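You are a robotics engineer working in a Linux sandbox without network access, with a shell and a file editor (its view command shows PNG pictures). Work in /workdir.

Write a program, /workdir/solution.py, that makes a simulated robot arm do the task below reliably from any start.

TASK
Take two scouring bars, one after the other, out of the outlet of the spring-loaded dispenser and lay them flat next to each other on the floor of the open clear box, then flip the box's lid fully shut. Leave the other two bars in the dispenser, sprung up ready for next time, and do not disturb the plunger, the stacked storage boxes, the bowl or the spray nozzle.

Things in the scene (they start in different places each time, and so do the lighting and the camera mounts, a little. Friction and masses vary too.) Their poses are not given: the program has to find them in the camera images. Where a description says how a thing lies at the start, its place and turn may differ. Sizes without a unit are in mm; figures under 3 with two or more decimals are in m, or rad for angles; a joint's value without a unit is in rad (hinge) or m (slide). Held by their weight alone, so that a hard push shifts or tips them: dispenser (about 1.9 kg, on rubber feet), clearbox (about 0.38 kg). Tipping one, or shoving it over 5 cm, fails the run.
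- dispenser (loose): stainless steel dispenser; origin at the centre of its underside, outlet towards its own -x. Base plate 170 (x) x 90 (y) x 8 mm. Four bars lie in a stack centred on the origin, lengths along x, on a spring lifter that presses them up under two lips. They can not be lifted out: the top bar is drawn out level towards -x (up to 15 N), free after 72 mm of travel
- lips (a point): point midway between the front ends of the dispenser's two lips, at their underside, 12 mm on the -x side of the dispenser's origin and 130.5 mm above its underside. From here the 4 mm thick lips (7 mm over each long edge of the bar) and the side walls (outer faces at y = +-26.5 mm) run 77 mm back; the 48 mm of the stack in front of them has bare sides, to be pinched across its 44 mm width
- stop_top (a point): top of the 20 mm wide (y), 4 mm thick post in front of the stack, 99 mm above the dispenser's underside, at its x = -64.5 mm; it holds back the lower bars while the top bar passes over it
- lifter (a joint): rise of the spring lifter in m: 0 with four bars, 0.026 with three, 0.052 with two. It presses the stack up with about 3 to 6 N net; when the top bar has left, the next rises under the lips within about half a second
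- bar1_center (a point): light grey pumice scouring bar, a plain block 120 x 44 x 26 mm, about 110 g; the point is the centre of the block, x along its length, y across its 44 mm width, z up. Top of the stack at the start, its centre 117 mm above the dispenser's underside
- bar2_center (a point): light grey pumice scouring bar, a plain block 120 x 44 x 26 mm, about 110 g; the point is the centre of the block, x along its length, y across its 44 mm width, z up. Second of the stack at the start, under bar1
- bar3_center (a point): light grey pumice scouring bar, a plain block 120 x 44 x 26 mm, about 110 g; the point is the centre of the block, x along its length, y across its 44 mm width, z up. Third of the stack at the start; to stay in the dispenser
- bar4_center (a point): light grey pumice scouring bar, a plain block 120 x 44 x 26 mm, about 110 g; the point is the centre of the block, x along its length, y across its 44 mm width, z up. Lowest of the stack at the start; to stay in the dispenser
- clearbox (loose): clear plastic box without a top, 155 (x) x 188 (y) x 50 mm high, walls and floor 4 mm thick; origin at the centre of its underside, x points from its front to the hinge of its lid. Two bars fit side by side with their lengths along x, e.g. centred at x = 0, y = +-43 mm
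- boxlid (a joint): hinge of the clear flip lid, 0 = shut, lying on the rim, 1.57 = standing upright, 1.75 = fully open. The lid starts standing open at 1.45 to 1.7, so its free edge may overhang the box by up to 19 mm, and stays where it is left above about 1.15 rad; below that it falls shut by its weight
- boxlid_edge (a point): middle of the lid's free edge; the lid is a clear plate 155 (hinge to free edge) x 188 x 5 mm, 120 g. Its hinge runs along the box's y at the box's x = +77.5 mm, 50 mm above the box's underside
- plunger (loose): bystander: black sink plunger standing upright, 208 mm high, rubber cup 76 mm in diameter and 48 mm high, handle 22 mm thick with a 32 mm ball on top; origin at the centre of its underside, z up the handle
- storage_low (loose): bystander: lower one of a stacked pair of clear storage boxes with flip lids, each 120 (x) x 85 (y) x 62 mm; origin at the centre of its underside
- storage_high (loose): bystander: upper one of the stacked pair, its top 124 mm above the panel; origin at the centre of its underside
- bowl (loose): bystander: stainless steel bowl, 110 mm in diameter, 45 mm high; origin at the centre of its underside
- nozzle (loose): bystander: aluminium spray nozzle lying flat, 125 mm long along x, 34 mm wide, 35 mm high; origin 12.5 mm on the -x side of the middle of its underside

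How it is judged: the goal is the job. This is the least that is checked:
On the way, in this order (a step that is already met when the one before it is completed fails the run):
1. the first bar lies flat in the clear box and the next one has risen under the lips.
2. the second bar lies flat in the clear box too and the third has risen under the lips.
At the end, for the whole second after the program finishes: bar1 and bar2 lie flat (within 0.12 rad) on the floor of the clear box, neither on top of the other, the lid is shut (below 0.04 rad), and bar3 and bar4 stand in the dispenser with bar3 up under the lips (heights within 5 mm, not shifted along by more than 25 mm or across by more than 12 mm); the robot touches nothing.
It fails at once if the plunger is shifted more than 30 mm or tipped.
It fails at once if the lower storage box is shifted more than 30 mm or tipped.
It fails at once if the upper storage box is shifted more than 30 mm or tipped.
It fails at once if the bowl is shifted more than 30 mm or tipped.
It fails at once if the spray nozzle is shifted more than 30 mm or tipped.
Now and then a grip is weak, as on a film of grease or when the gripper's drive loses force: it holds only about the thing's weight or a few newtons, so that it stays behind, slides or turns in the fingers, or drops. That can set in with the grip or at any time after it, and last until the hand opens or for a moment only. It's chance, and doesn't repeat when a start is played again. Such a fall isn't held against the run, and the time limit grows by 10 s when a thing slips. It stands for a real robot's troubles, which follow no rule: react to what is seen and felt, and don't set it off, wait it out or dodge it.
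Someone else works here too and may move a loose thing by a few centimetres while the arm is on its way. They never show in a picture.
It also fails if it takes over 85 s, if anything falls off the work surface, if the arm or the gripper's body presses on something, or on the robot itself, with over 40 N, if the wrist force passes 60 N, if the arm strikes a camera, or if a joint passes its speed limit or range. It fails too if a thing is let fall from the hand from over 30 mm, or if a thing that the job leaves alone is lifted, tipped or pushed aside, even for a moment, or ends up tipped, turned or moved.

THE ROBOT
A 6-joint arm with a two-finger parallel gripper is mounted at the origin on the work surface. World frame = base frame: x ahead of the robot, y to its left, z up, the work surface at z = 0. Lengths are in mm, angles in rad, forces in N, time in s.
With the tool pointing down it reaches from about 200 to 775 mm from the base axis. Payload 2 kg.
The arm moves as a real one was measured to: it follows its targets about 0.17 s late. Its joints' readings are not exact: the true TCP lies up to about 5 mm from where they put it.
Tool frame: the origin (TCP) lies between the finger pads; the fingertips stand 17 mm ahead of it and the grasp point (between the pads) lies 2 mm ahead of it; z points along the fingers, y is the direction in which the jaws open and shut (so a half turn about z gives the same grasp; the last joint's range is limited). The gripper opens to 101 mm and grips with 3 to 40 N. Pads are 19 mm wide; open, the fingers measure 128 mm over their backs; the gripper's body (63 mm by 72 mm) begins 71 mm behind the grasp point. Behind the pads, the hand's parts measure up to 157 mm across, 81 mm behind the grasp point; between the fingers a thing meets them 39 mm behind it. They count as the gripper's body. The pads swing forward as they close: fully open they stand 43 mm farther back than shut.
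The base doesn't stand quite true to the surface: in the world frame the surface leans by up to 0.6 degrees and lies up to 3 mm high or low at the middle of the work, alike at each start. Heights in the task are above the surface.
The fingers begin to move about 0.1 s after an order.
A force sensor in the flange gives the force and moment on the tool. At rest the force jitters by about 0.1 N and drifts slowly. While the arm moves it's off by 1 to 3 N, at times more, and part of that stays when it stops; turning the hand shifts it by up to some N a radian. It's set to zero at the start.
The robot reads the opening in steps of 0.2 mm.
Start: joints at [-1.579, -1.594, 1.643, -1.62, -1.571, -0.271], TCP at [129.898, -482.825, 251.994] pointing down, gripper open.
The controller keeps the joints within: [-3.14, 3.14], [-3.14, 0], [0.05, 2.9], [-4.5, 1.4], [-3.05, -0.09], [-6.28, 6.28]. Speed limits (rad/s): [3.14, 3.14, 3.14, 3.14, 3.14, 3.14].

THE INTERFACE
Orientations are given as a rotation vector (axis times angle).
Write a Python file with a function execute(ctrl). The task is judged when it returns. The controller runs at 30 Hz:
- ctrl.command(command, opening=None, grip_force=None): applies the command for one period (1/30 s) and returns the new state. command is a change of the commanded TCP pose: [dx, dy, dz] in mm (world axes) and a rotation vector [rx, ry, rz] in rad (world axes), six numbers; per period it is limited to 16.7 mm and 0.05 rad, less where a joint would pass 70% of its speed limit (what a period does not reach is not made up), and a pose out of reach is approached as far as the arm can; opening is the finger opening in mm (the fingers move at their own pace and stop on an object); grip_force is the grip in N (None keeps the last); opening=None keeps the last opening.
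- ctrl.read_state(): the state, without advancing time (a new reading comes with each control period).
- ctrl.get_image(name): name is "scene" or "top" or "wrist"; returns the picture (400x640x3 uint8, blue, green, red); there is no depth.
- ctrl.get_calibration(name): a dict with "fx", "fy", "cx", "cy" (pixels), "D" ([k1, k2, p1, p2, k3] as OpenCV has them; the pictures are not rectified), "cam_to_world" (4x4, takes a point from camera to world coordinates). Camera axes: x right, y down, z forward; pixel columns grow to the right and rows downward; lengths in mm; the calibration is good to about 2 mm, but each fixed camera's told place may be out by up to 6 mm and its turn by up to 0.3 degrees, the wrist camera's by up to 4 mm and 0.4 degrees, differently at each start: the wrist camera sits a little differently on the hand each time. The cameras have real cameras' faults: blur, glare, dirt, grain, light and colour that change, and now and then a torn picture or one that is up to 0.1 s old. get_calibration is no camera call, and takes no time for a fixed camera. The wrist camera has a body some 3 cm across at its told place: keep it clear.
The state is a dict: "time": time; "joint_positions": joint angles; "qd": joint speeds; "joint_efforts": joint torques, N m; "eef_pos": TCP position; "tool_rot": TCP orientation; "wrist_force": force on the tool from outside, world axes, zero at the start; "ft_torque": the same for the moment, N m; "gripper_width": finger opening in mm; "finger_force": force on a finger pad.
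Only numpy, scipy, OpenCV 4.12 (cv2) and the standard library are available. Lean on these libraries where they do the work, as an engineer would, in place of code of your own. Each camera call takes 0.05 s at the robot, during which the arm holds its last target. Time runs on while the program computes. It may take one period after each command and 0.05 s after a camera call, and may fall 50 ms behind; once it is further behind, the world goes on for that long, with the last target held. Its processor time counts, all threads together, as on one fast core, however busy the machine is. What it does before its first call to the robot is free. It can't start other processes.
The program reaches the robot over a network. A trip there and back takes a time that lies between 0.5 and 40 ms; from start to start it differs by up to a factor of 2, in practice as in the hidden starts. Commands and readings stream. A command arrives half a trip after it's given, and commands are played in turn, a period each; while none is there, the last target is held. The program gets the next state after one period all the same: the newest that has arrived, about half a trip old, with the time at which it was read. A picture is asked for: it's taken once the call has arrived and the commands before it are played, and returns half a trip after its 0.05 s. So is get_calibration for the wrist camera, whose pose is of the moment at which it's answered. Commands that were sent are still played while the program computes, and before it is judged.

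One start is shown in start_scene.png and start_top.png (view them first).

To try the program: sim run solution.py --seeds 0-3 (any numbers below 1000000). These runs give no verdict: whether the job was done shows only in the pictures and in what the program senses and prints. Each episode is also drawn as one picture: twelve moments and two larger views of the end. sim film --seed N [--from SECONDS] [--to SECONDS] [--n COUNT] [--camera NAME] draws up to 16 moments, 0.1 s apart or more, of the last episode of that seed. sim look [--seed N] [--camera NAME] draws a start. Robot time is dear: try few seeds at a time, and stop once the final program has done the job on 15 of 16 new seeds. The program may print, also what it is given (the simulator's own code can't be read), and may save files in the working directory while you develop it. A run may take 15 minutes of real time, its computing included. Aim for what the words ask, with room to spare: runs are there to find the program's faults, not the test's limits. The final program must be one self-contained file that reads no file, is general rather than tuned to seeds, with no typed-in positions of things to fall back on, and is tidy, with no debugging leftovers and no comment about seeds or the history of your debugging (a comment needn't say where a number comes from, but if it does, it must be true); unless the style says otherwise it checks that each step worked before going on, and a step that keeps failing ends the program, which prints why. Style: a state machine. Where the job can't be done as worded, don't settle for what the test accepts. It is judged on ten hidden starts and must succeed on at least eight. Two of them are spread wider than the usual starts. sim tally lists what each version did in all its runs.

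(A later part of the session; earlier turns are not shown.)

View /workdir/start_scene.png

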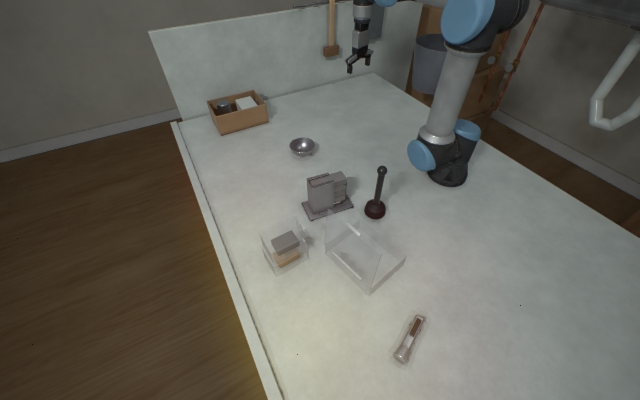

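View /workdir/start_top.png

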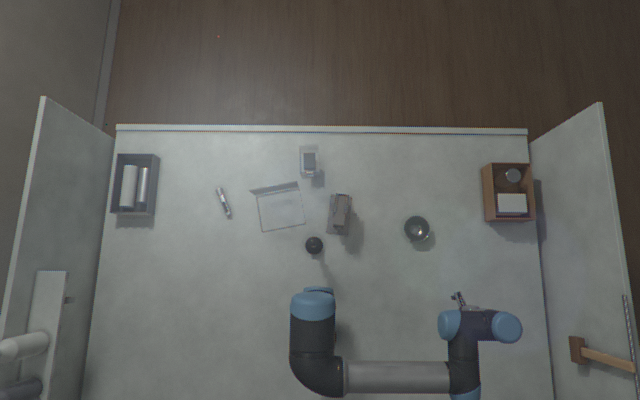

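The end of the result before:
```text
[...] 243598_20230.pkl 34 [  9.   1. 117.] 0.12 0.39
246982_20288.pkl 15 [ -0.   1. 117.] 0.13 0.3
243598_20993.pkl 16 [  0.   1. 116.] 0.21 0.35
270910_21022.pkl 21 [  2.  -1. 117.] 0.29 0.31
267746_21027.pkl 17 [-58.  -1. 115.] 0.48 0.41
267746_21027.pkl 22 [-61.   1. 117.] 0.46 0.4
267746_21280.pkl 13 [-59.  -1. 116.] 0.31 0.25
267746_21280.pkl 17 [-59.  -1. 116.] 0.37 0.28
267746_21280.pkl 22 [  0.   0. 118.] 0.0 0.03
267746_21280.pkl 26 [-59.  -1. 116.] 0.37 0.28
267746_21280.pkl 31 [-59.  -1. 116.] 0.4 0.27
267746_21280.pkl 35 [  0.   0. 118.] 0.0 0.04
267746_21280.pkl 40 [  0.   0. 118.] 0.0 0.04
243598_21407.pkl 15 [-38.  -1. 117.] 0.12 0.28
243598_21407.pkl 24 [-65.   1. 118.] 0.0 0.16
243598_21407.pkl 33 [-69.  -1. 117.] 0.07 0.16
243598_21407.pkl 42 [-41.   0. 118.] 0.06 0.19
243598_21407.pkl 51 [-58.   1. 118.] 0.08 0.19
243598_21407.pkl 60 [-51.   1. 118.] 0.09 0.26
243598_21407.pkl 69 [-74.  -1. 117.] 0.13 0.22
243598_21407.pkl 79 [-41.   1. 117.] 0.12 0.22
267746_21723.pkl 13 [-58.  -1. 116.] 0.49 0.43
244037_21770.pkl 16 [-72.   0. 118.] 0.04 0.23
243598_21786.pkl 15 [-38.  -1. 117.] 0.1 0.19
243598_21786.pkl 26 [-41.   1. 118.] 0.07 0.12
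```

```bash
cd /workdir; md5sum solution.py; sim run solution.py --seeds 100-107
```

```text
09ec56d9a5711fd279224ea3b3d44ae7  solution.py
seed 100: ran (55.84 s, 1.15 s of it while the program computed)
  peaks (forces smoothed over 0.04 s; joint_speed as a share of its limit): {'wrist_N': 4.56, 'joint_speed': 0.53}
  printed:
    Done: two bars lie in the box, the lid is shut and the next bar is up.
seed 101: ran (51.58 s, 1.22 s of it while the program computed)
  peaks (forces smoothed over 0.04 s; joint_speed as a share of its limit): {'wrist_N': 8.89, 'joint_speed': 0.49}
  printed:
    Done: two bars lie in the box, the lid is shut and the next bar is up.
seed 102: ran (57.96 s, 1.04 s of it while the program computed)
  peaks (forces smoothed over 0.04 s; joint_speed as a share of its limit): {'wrist_N': 5.55, 'joint_speed': 0.53}; upsets: ['clearbox was moved 26 mm at 14.1 s']
  printed:
    16.4 s, set_in_box: the box has been moved
    Done: two bars lie in the box, the lid is shut and the next bar is up.
seed 103: ran (58.78 s, 1.3 s of it while the program computed)
  peaks (forces smoothed over 0.04 s; joint_speed as a share of its limit): {'wrist_N': 9.37, 'joint_speed': 0.5}; upsets: ['clearbox was moved 18 mm at 13.6 s']
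  printed:
    15.9 s, set_in_box: the box has been moved
    Done: two bars lie in the box, the lid is shut and the next bar is up.
seed 104: ran (55.8 s, 1.15 s of it while the program computed)
  peaks (forces smoothed over 0.04 s; joint_speed as a share of its limit): {'wrist_N': 4.94, 'joint_speed': 0.57}
  printed:
    Done: two bars lie in the box, the lid is shut and the next bar is up.
seed 105: ran (58.85 s, 1.23 s of it while the program computed)
  peaks (forces smoothed over 0.04 s; joint_speed as a share of its limit): {'wrist_N': 5.59, 'joint_speed': 0.57}; upsets: ['clearbox was moved 29 mm at 14.5 s']
  printed:
    16.6 s, set_in_box: the box has been moved
    Done: two bars lie in the box, the lid is shut and the next bar is up.
seed 106: ran (55.92 s, 1.14 s of it while the program computed)
  peaks (forces smoothed over 0.04 s; joint_speed as a share of its limit): {'wrist_N': 7.52, 'joint_speed': 0.51}
  printed:
    Done: two bars lie in the box, the lid is shut and the next bar is up.
seed 107: ran (56.78 s, 1.36 s of it while the program computed)
  peaks (forces smoothed over 0.04 s; joint_speed as a share of its limit): {'wrist_N': 5.23, 'joint_speed': 0.58}
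  printed:
    Done: two bars lie in the box, the lid is shut and the next bar is up.
seed 100 drawn, picture: /workdir/pics/film_71_100.png
seed 101 drawn, picture: /workdir/pics/film_71_101.png
seed 102 drawn, picture: /workdir/pics/film_71_102.png
seed 103 drawn, picture: /workdir/pics/film_71_103.png
seed 104 drawn, picture: /workdir/pics/film_71_104.png
seed 105 drawn, picture: /workdir/pics/film_71_105.png
seed 106 drawn, picture: /workdir/pics/film_71_106.png
seed 107 drawn, picture: /workdir/pics/film_71_107.png
8 run
```

```bash
cd /workdir; cat > ends.py <<'E'
import cv2,sys,glob,numpy as np,os
L=[]
for s in sys.argv[1:]:
    im=cv2.imread(max(glob.glob(f'pics/film_*_{s}.png'),key=os.path.getmtime))
    a=im[675:1125,60:540]; b=cv2.resize(im[450+45:675-20,900+70:1200-40],(534,450),interpolation=cv2.INTER_CUBIC)
    c=np.hstack([a,b]).astype(np.float32); c=(c*170/np.percentile(c,80)).clip(0,255).astype(np.uint8)
    cv2.putText(c,s,(10,60),0,1,(0,255,255),2); L.append(c)
cv2.imwrite('v.png',np.vstack([np.hstack(L[i:i+2]) for i in range(0,len(L),2)]))
E
python3 ends.py 100 101 102 103 104 105 106 107
```

View /workdir/v.png

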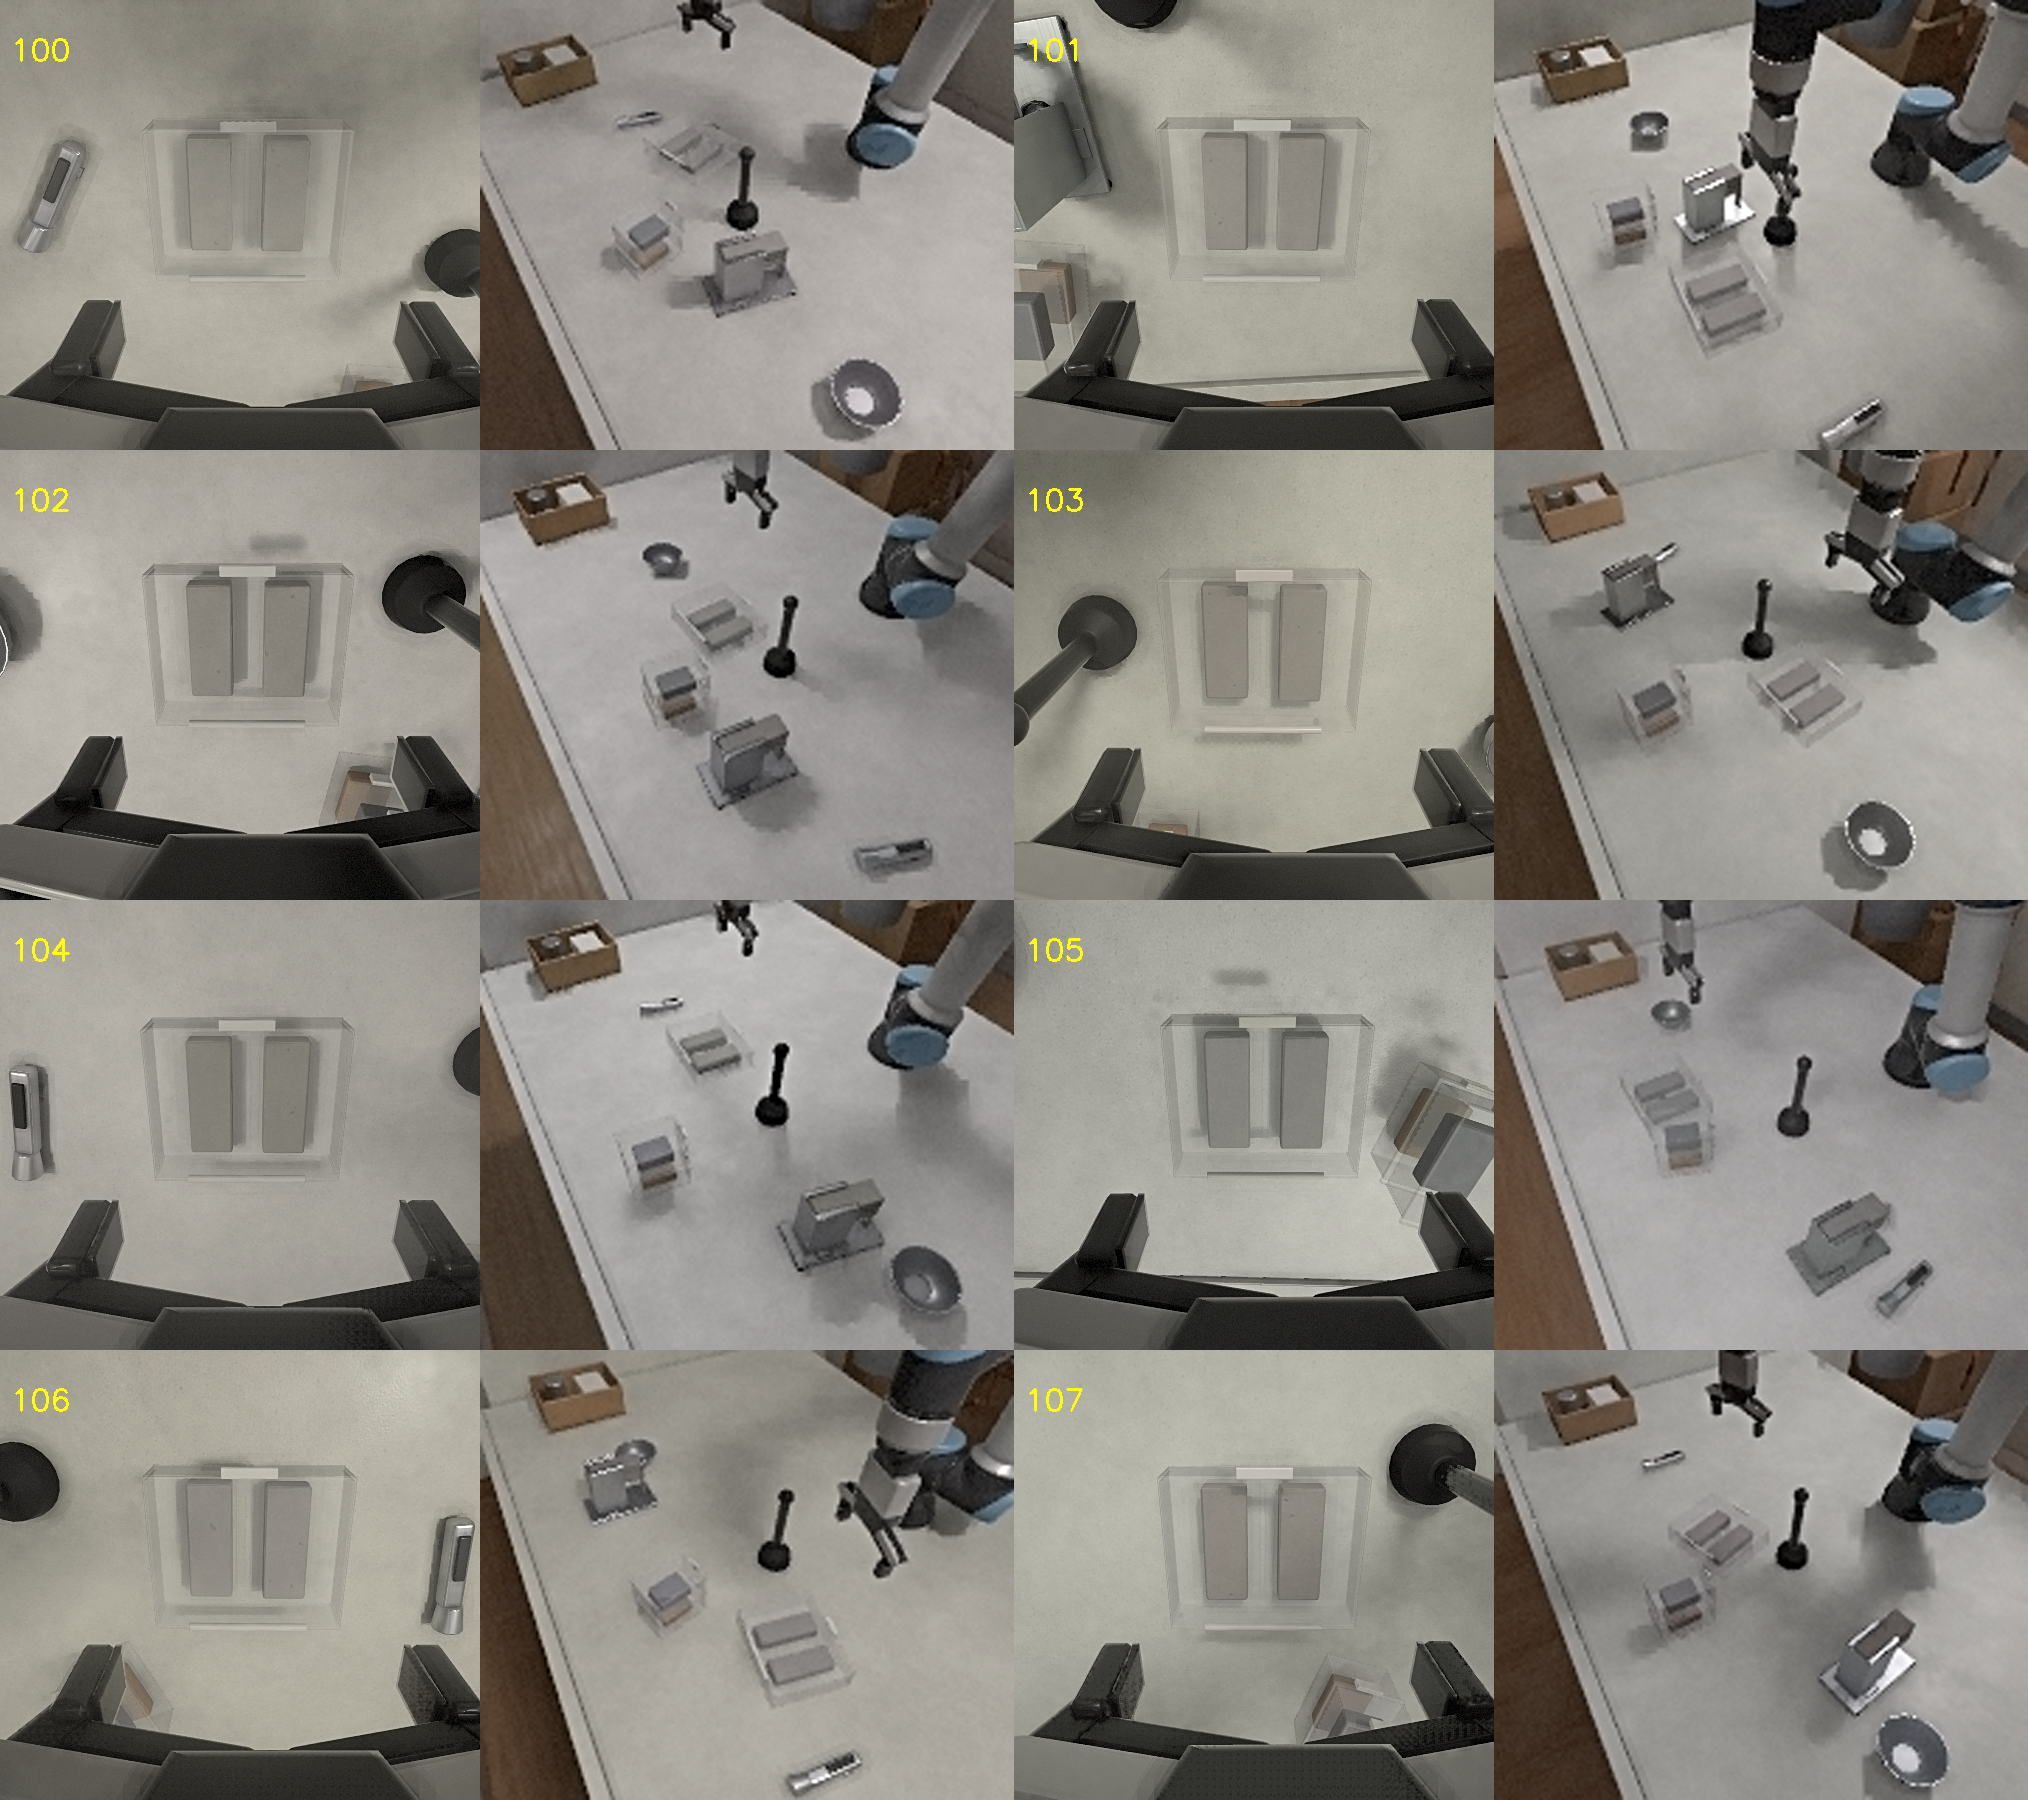

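```bash
cd /workdir; sim run solution.py --seeds 108-115 | grep -v drawn; python3 ends.py 108 109 110 111 112 113 114 115; sim tally | tail -4; md5sum solution.py
```

View /workdir/v.png

```text
seed 108: ran (60.57 s, 1.36 s of it while the program computed)
  peaks (forces smoothed over 0.04 s; joint_speed as a share of its limit): {'wrist_N': 4.79, 'joint_speed': 0.53}; upsets: ['clearbox was moved 27 mm at 14.6 s']
  printed:
    16.9 s, set_in_box: the box has been moved
    Done: two bars lie in the box, the lid is shut and the next bar is up.
seed 109: ran (53.5 s, 1.33 s of it while the program computed)
  peaks (forces smoothed over 0.04 s; joint_speed as a share of its limit): {'wrist_N': 7.49, 'joint_speed': 0.49}
  printed:
    Done: two bars lie in the box, the lid is shut and the next bar is up.
seed 110: ran (52.99 s, 1.4 s of it while the program computed)
  peaks (forces smoothed over 0.04 s; joint_speed as a share of its limit): {'wrist_N': 6.66, 'joint_speed': 0.49}
  printed:
    Done: two bars lie in the box, the lid is shut and the next bar is up.
seed 111: ran (56.21 s, 1.59 s of it while the program computed)
  peaks (forces smoothed over 0.04 s; joint_speed as a share of its limit): {'wrist_N': 5.96, 'joint_speed': 0.56}
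  printed:
    Done: two bars lie in the box, the lid is shut and the next bar is up.
seed 112: ran (61.16 s, 1.51 s of it while the program computed)
  peaks (forces smoothed over 0.04 s; joint_speed as a share of its limit): {'wrist_N': 4.56, 'joint_speed': 0.56}
  printed:
    30.5 s, draw_bar: the grip went weak
    Done: two bars lie in the box, the lid is shut and the next bar is up.
seed 113: ran (54.33 s, 1.38 s of it while the program computed)
  peaks (forces smoothed over 0.04 s; joint_speed as a share of its limit): {'wrist_N': 9.4, 'joint_speed': 0.56}
  printed:
    Done: two bars lie in the box, the lid is shut and the next bar is up.
seed 114: ran (53.33 s, 1.1 s of it while the program computed)
  peaks (forces smoothed over 0.04 s; joint_speed as a share of its limit): {'wrist_N': 9.12, 'joint_speed': 0.5}
  printed:
    Done: two bars lie in the box, the lid is shut and the next bar is up.
seed 115: ran (60.91 s, 1.38 s of it while the program computed)
  peaks (forces smoothed over 0.04 s; joint_speed as a share of its limit): {'wrist_N': 7.75, 'joint_speed': 0.48}
  printed:
    8.5 s, draw_bar: the grip went weak
    Done: two bars lie in the box, the lid is shut and the next bar is up.
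8 run
version 11, dev.py: 3 runs, on seeds 11,14-15; peak wrist force 11 N, highest fall 186 mm, largest shift of a thing to be left alone 0 mm
version 12, dev.py: 8 runs, on seeds 24-31; peak wrist force 61 N, highest fall 1 mm, largest shift of a thing to be left alone 0 mm
version 13, dev.py: 3 runs, on seeds 24,27,31; peak wrist force 9 N, highest fall 0 mm, largest shift of a thing to be left alone 0 mm
version 14, solution.py as it stands: 16 runs, on seeds 100-115; peak wrist force 9 N, highest fall 0 mm, largest shift of a thing to be left alone 0 mm
09ec56d9a5711fd279224ea3b3d44ae7  solution.py
```

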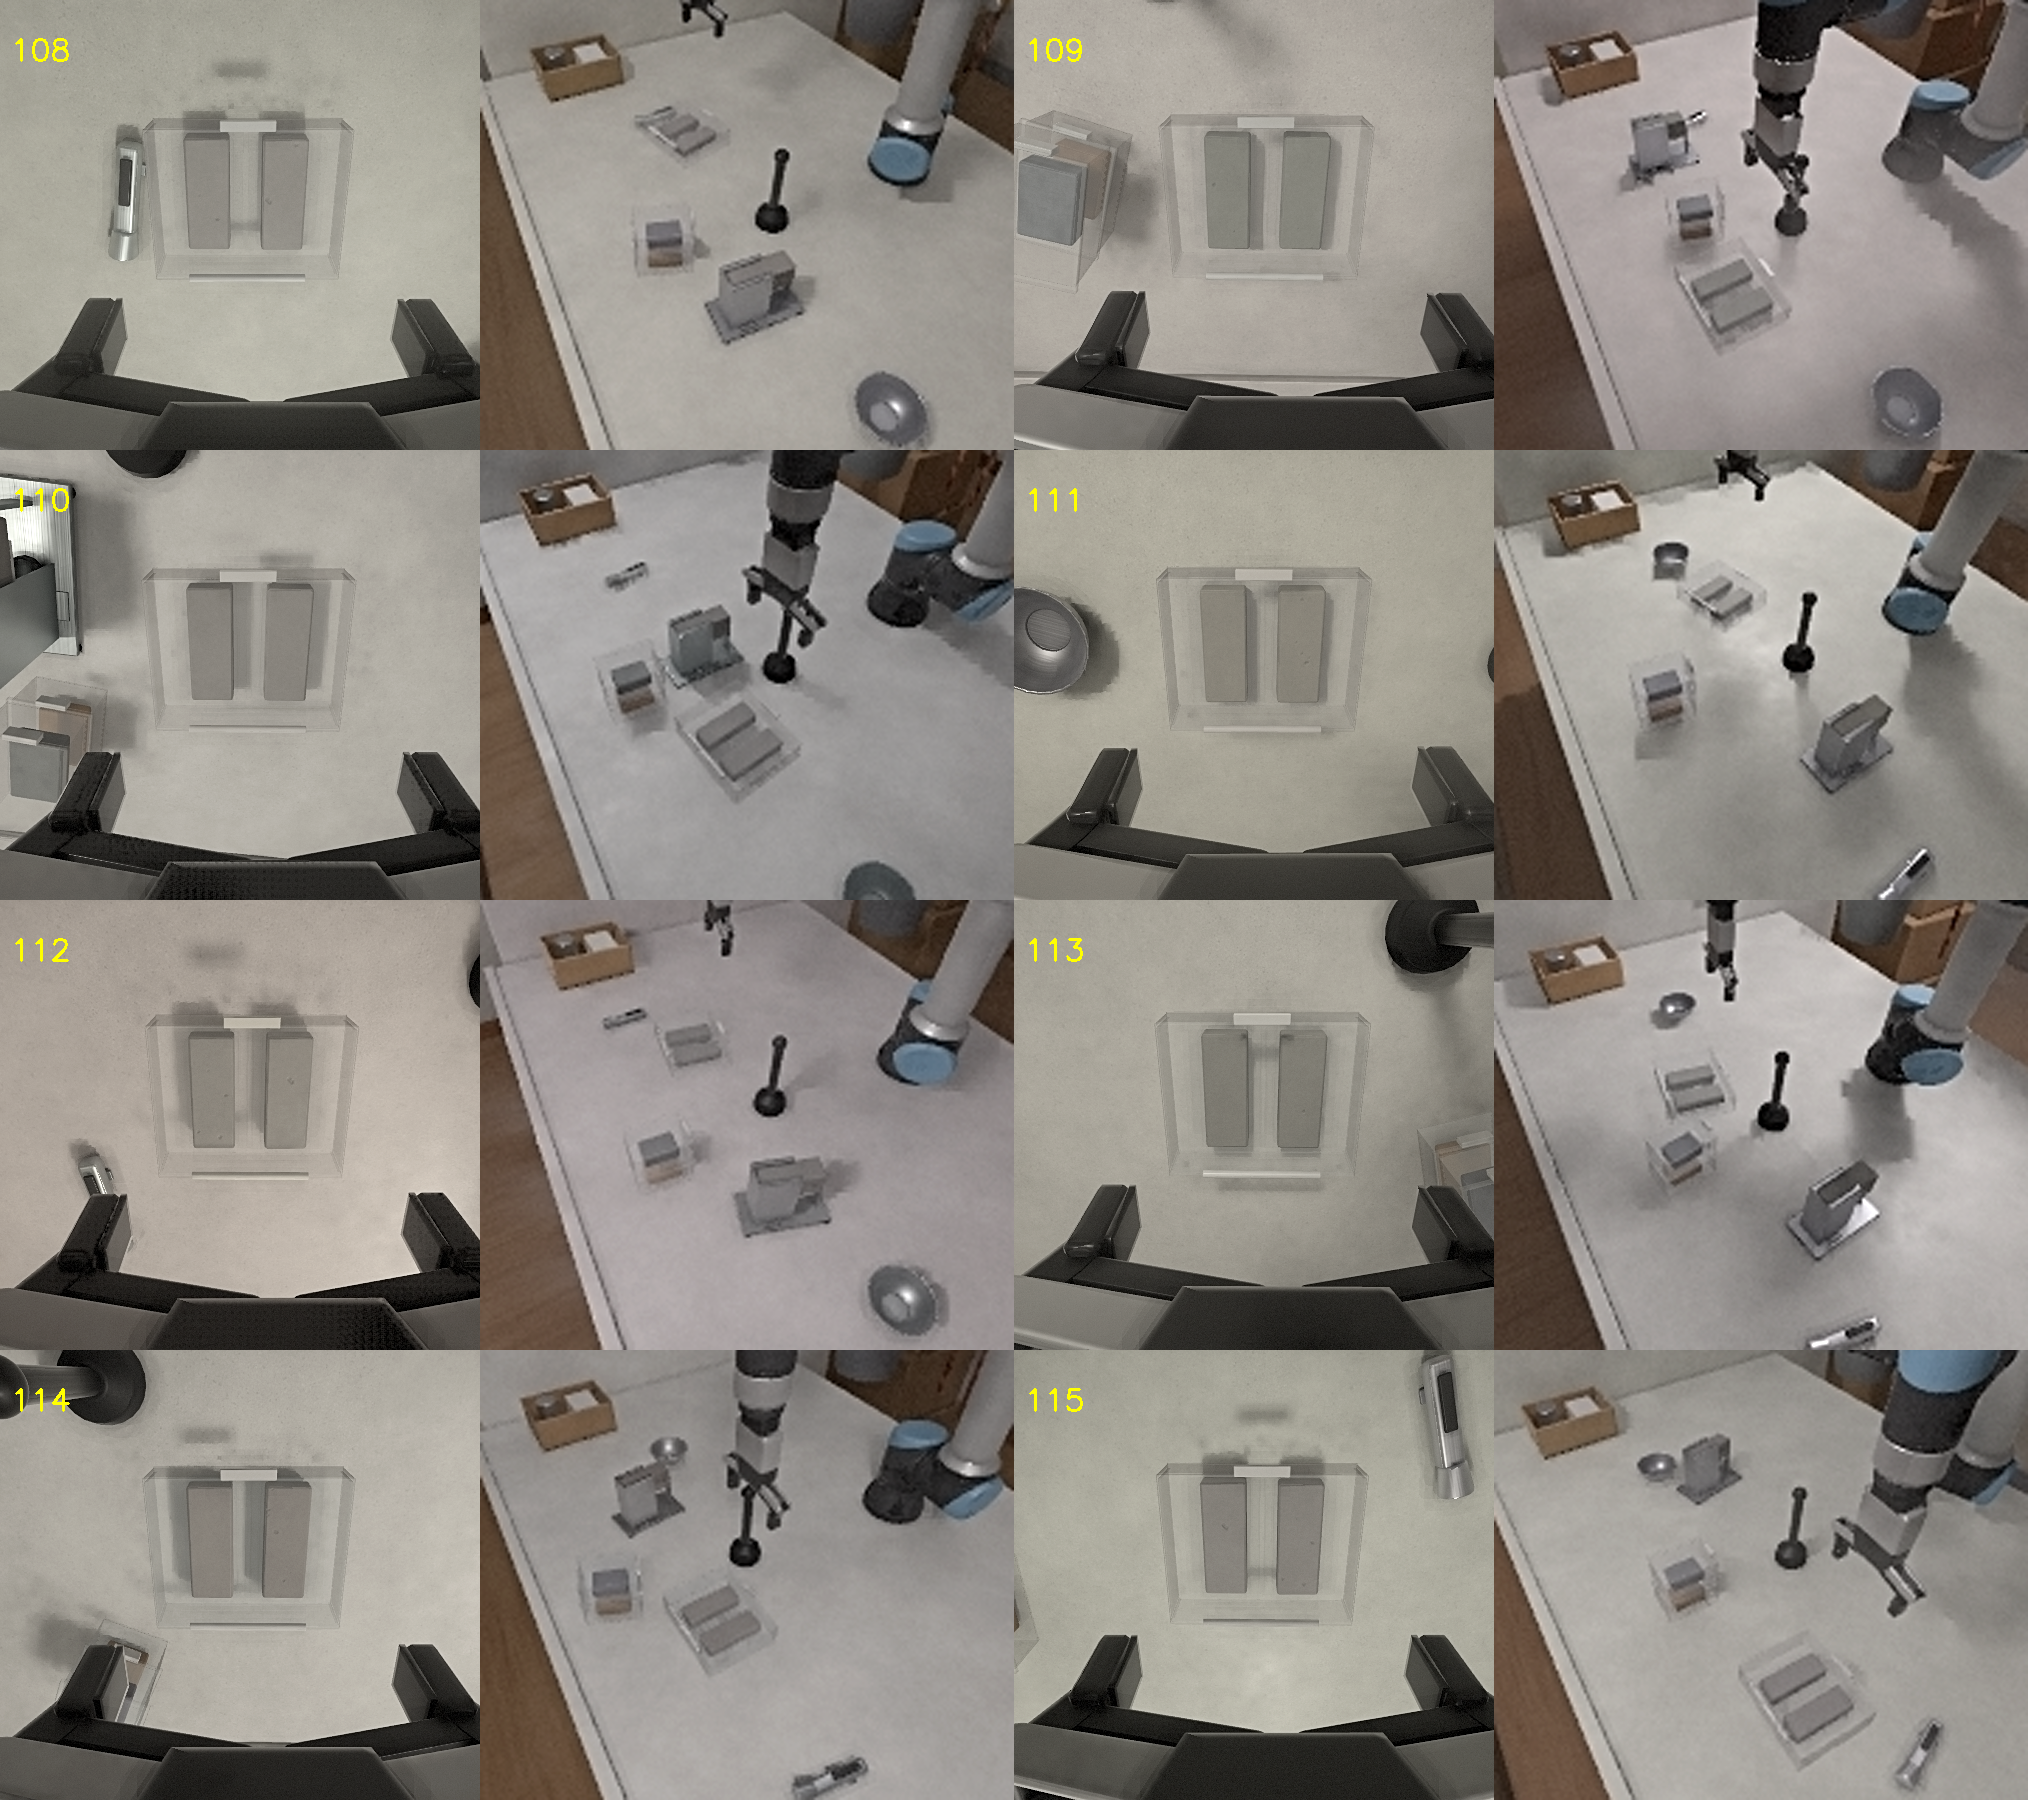

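```bash
cd /workdir; grep -nE "open\(|pickle|imread|imwrite|seed|debug|TODO|print\(|^import|^from" solution.py; awk 'length>120' solution.py; wc -l solution.py
```

```text
7:import itertools
8:from collections import Counter
10:import cv2
11:import numpy as np
12:from scipy import ndimage, optimize
13:from scipy.spatial.transform import Rotation
697:                print(f"{self.arm.state['time']:.1f} s, {name}: {setback}")
699:                    print(f"Stopped: {name} keeps failing.")
702:        print("Done: two bars lie in the box, the lid is shut and the next bar is up.")
1291 solution.py
```

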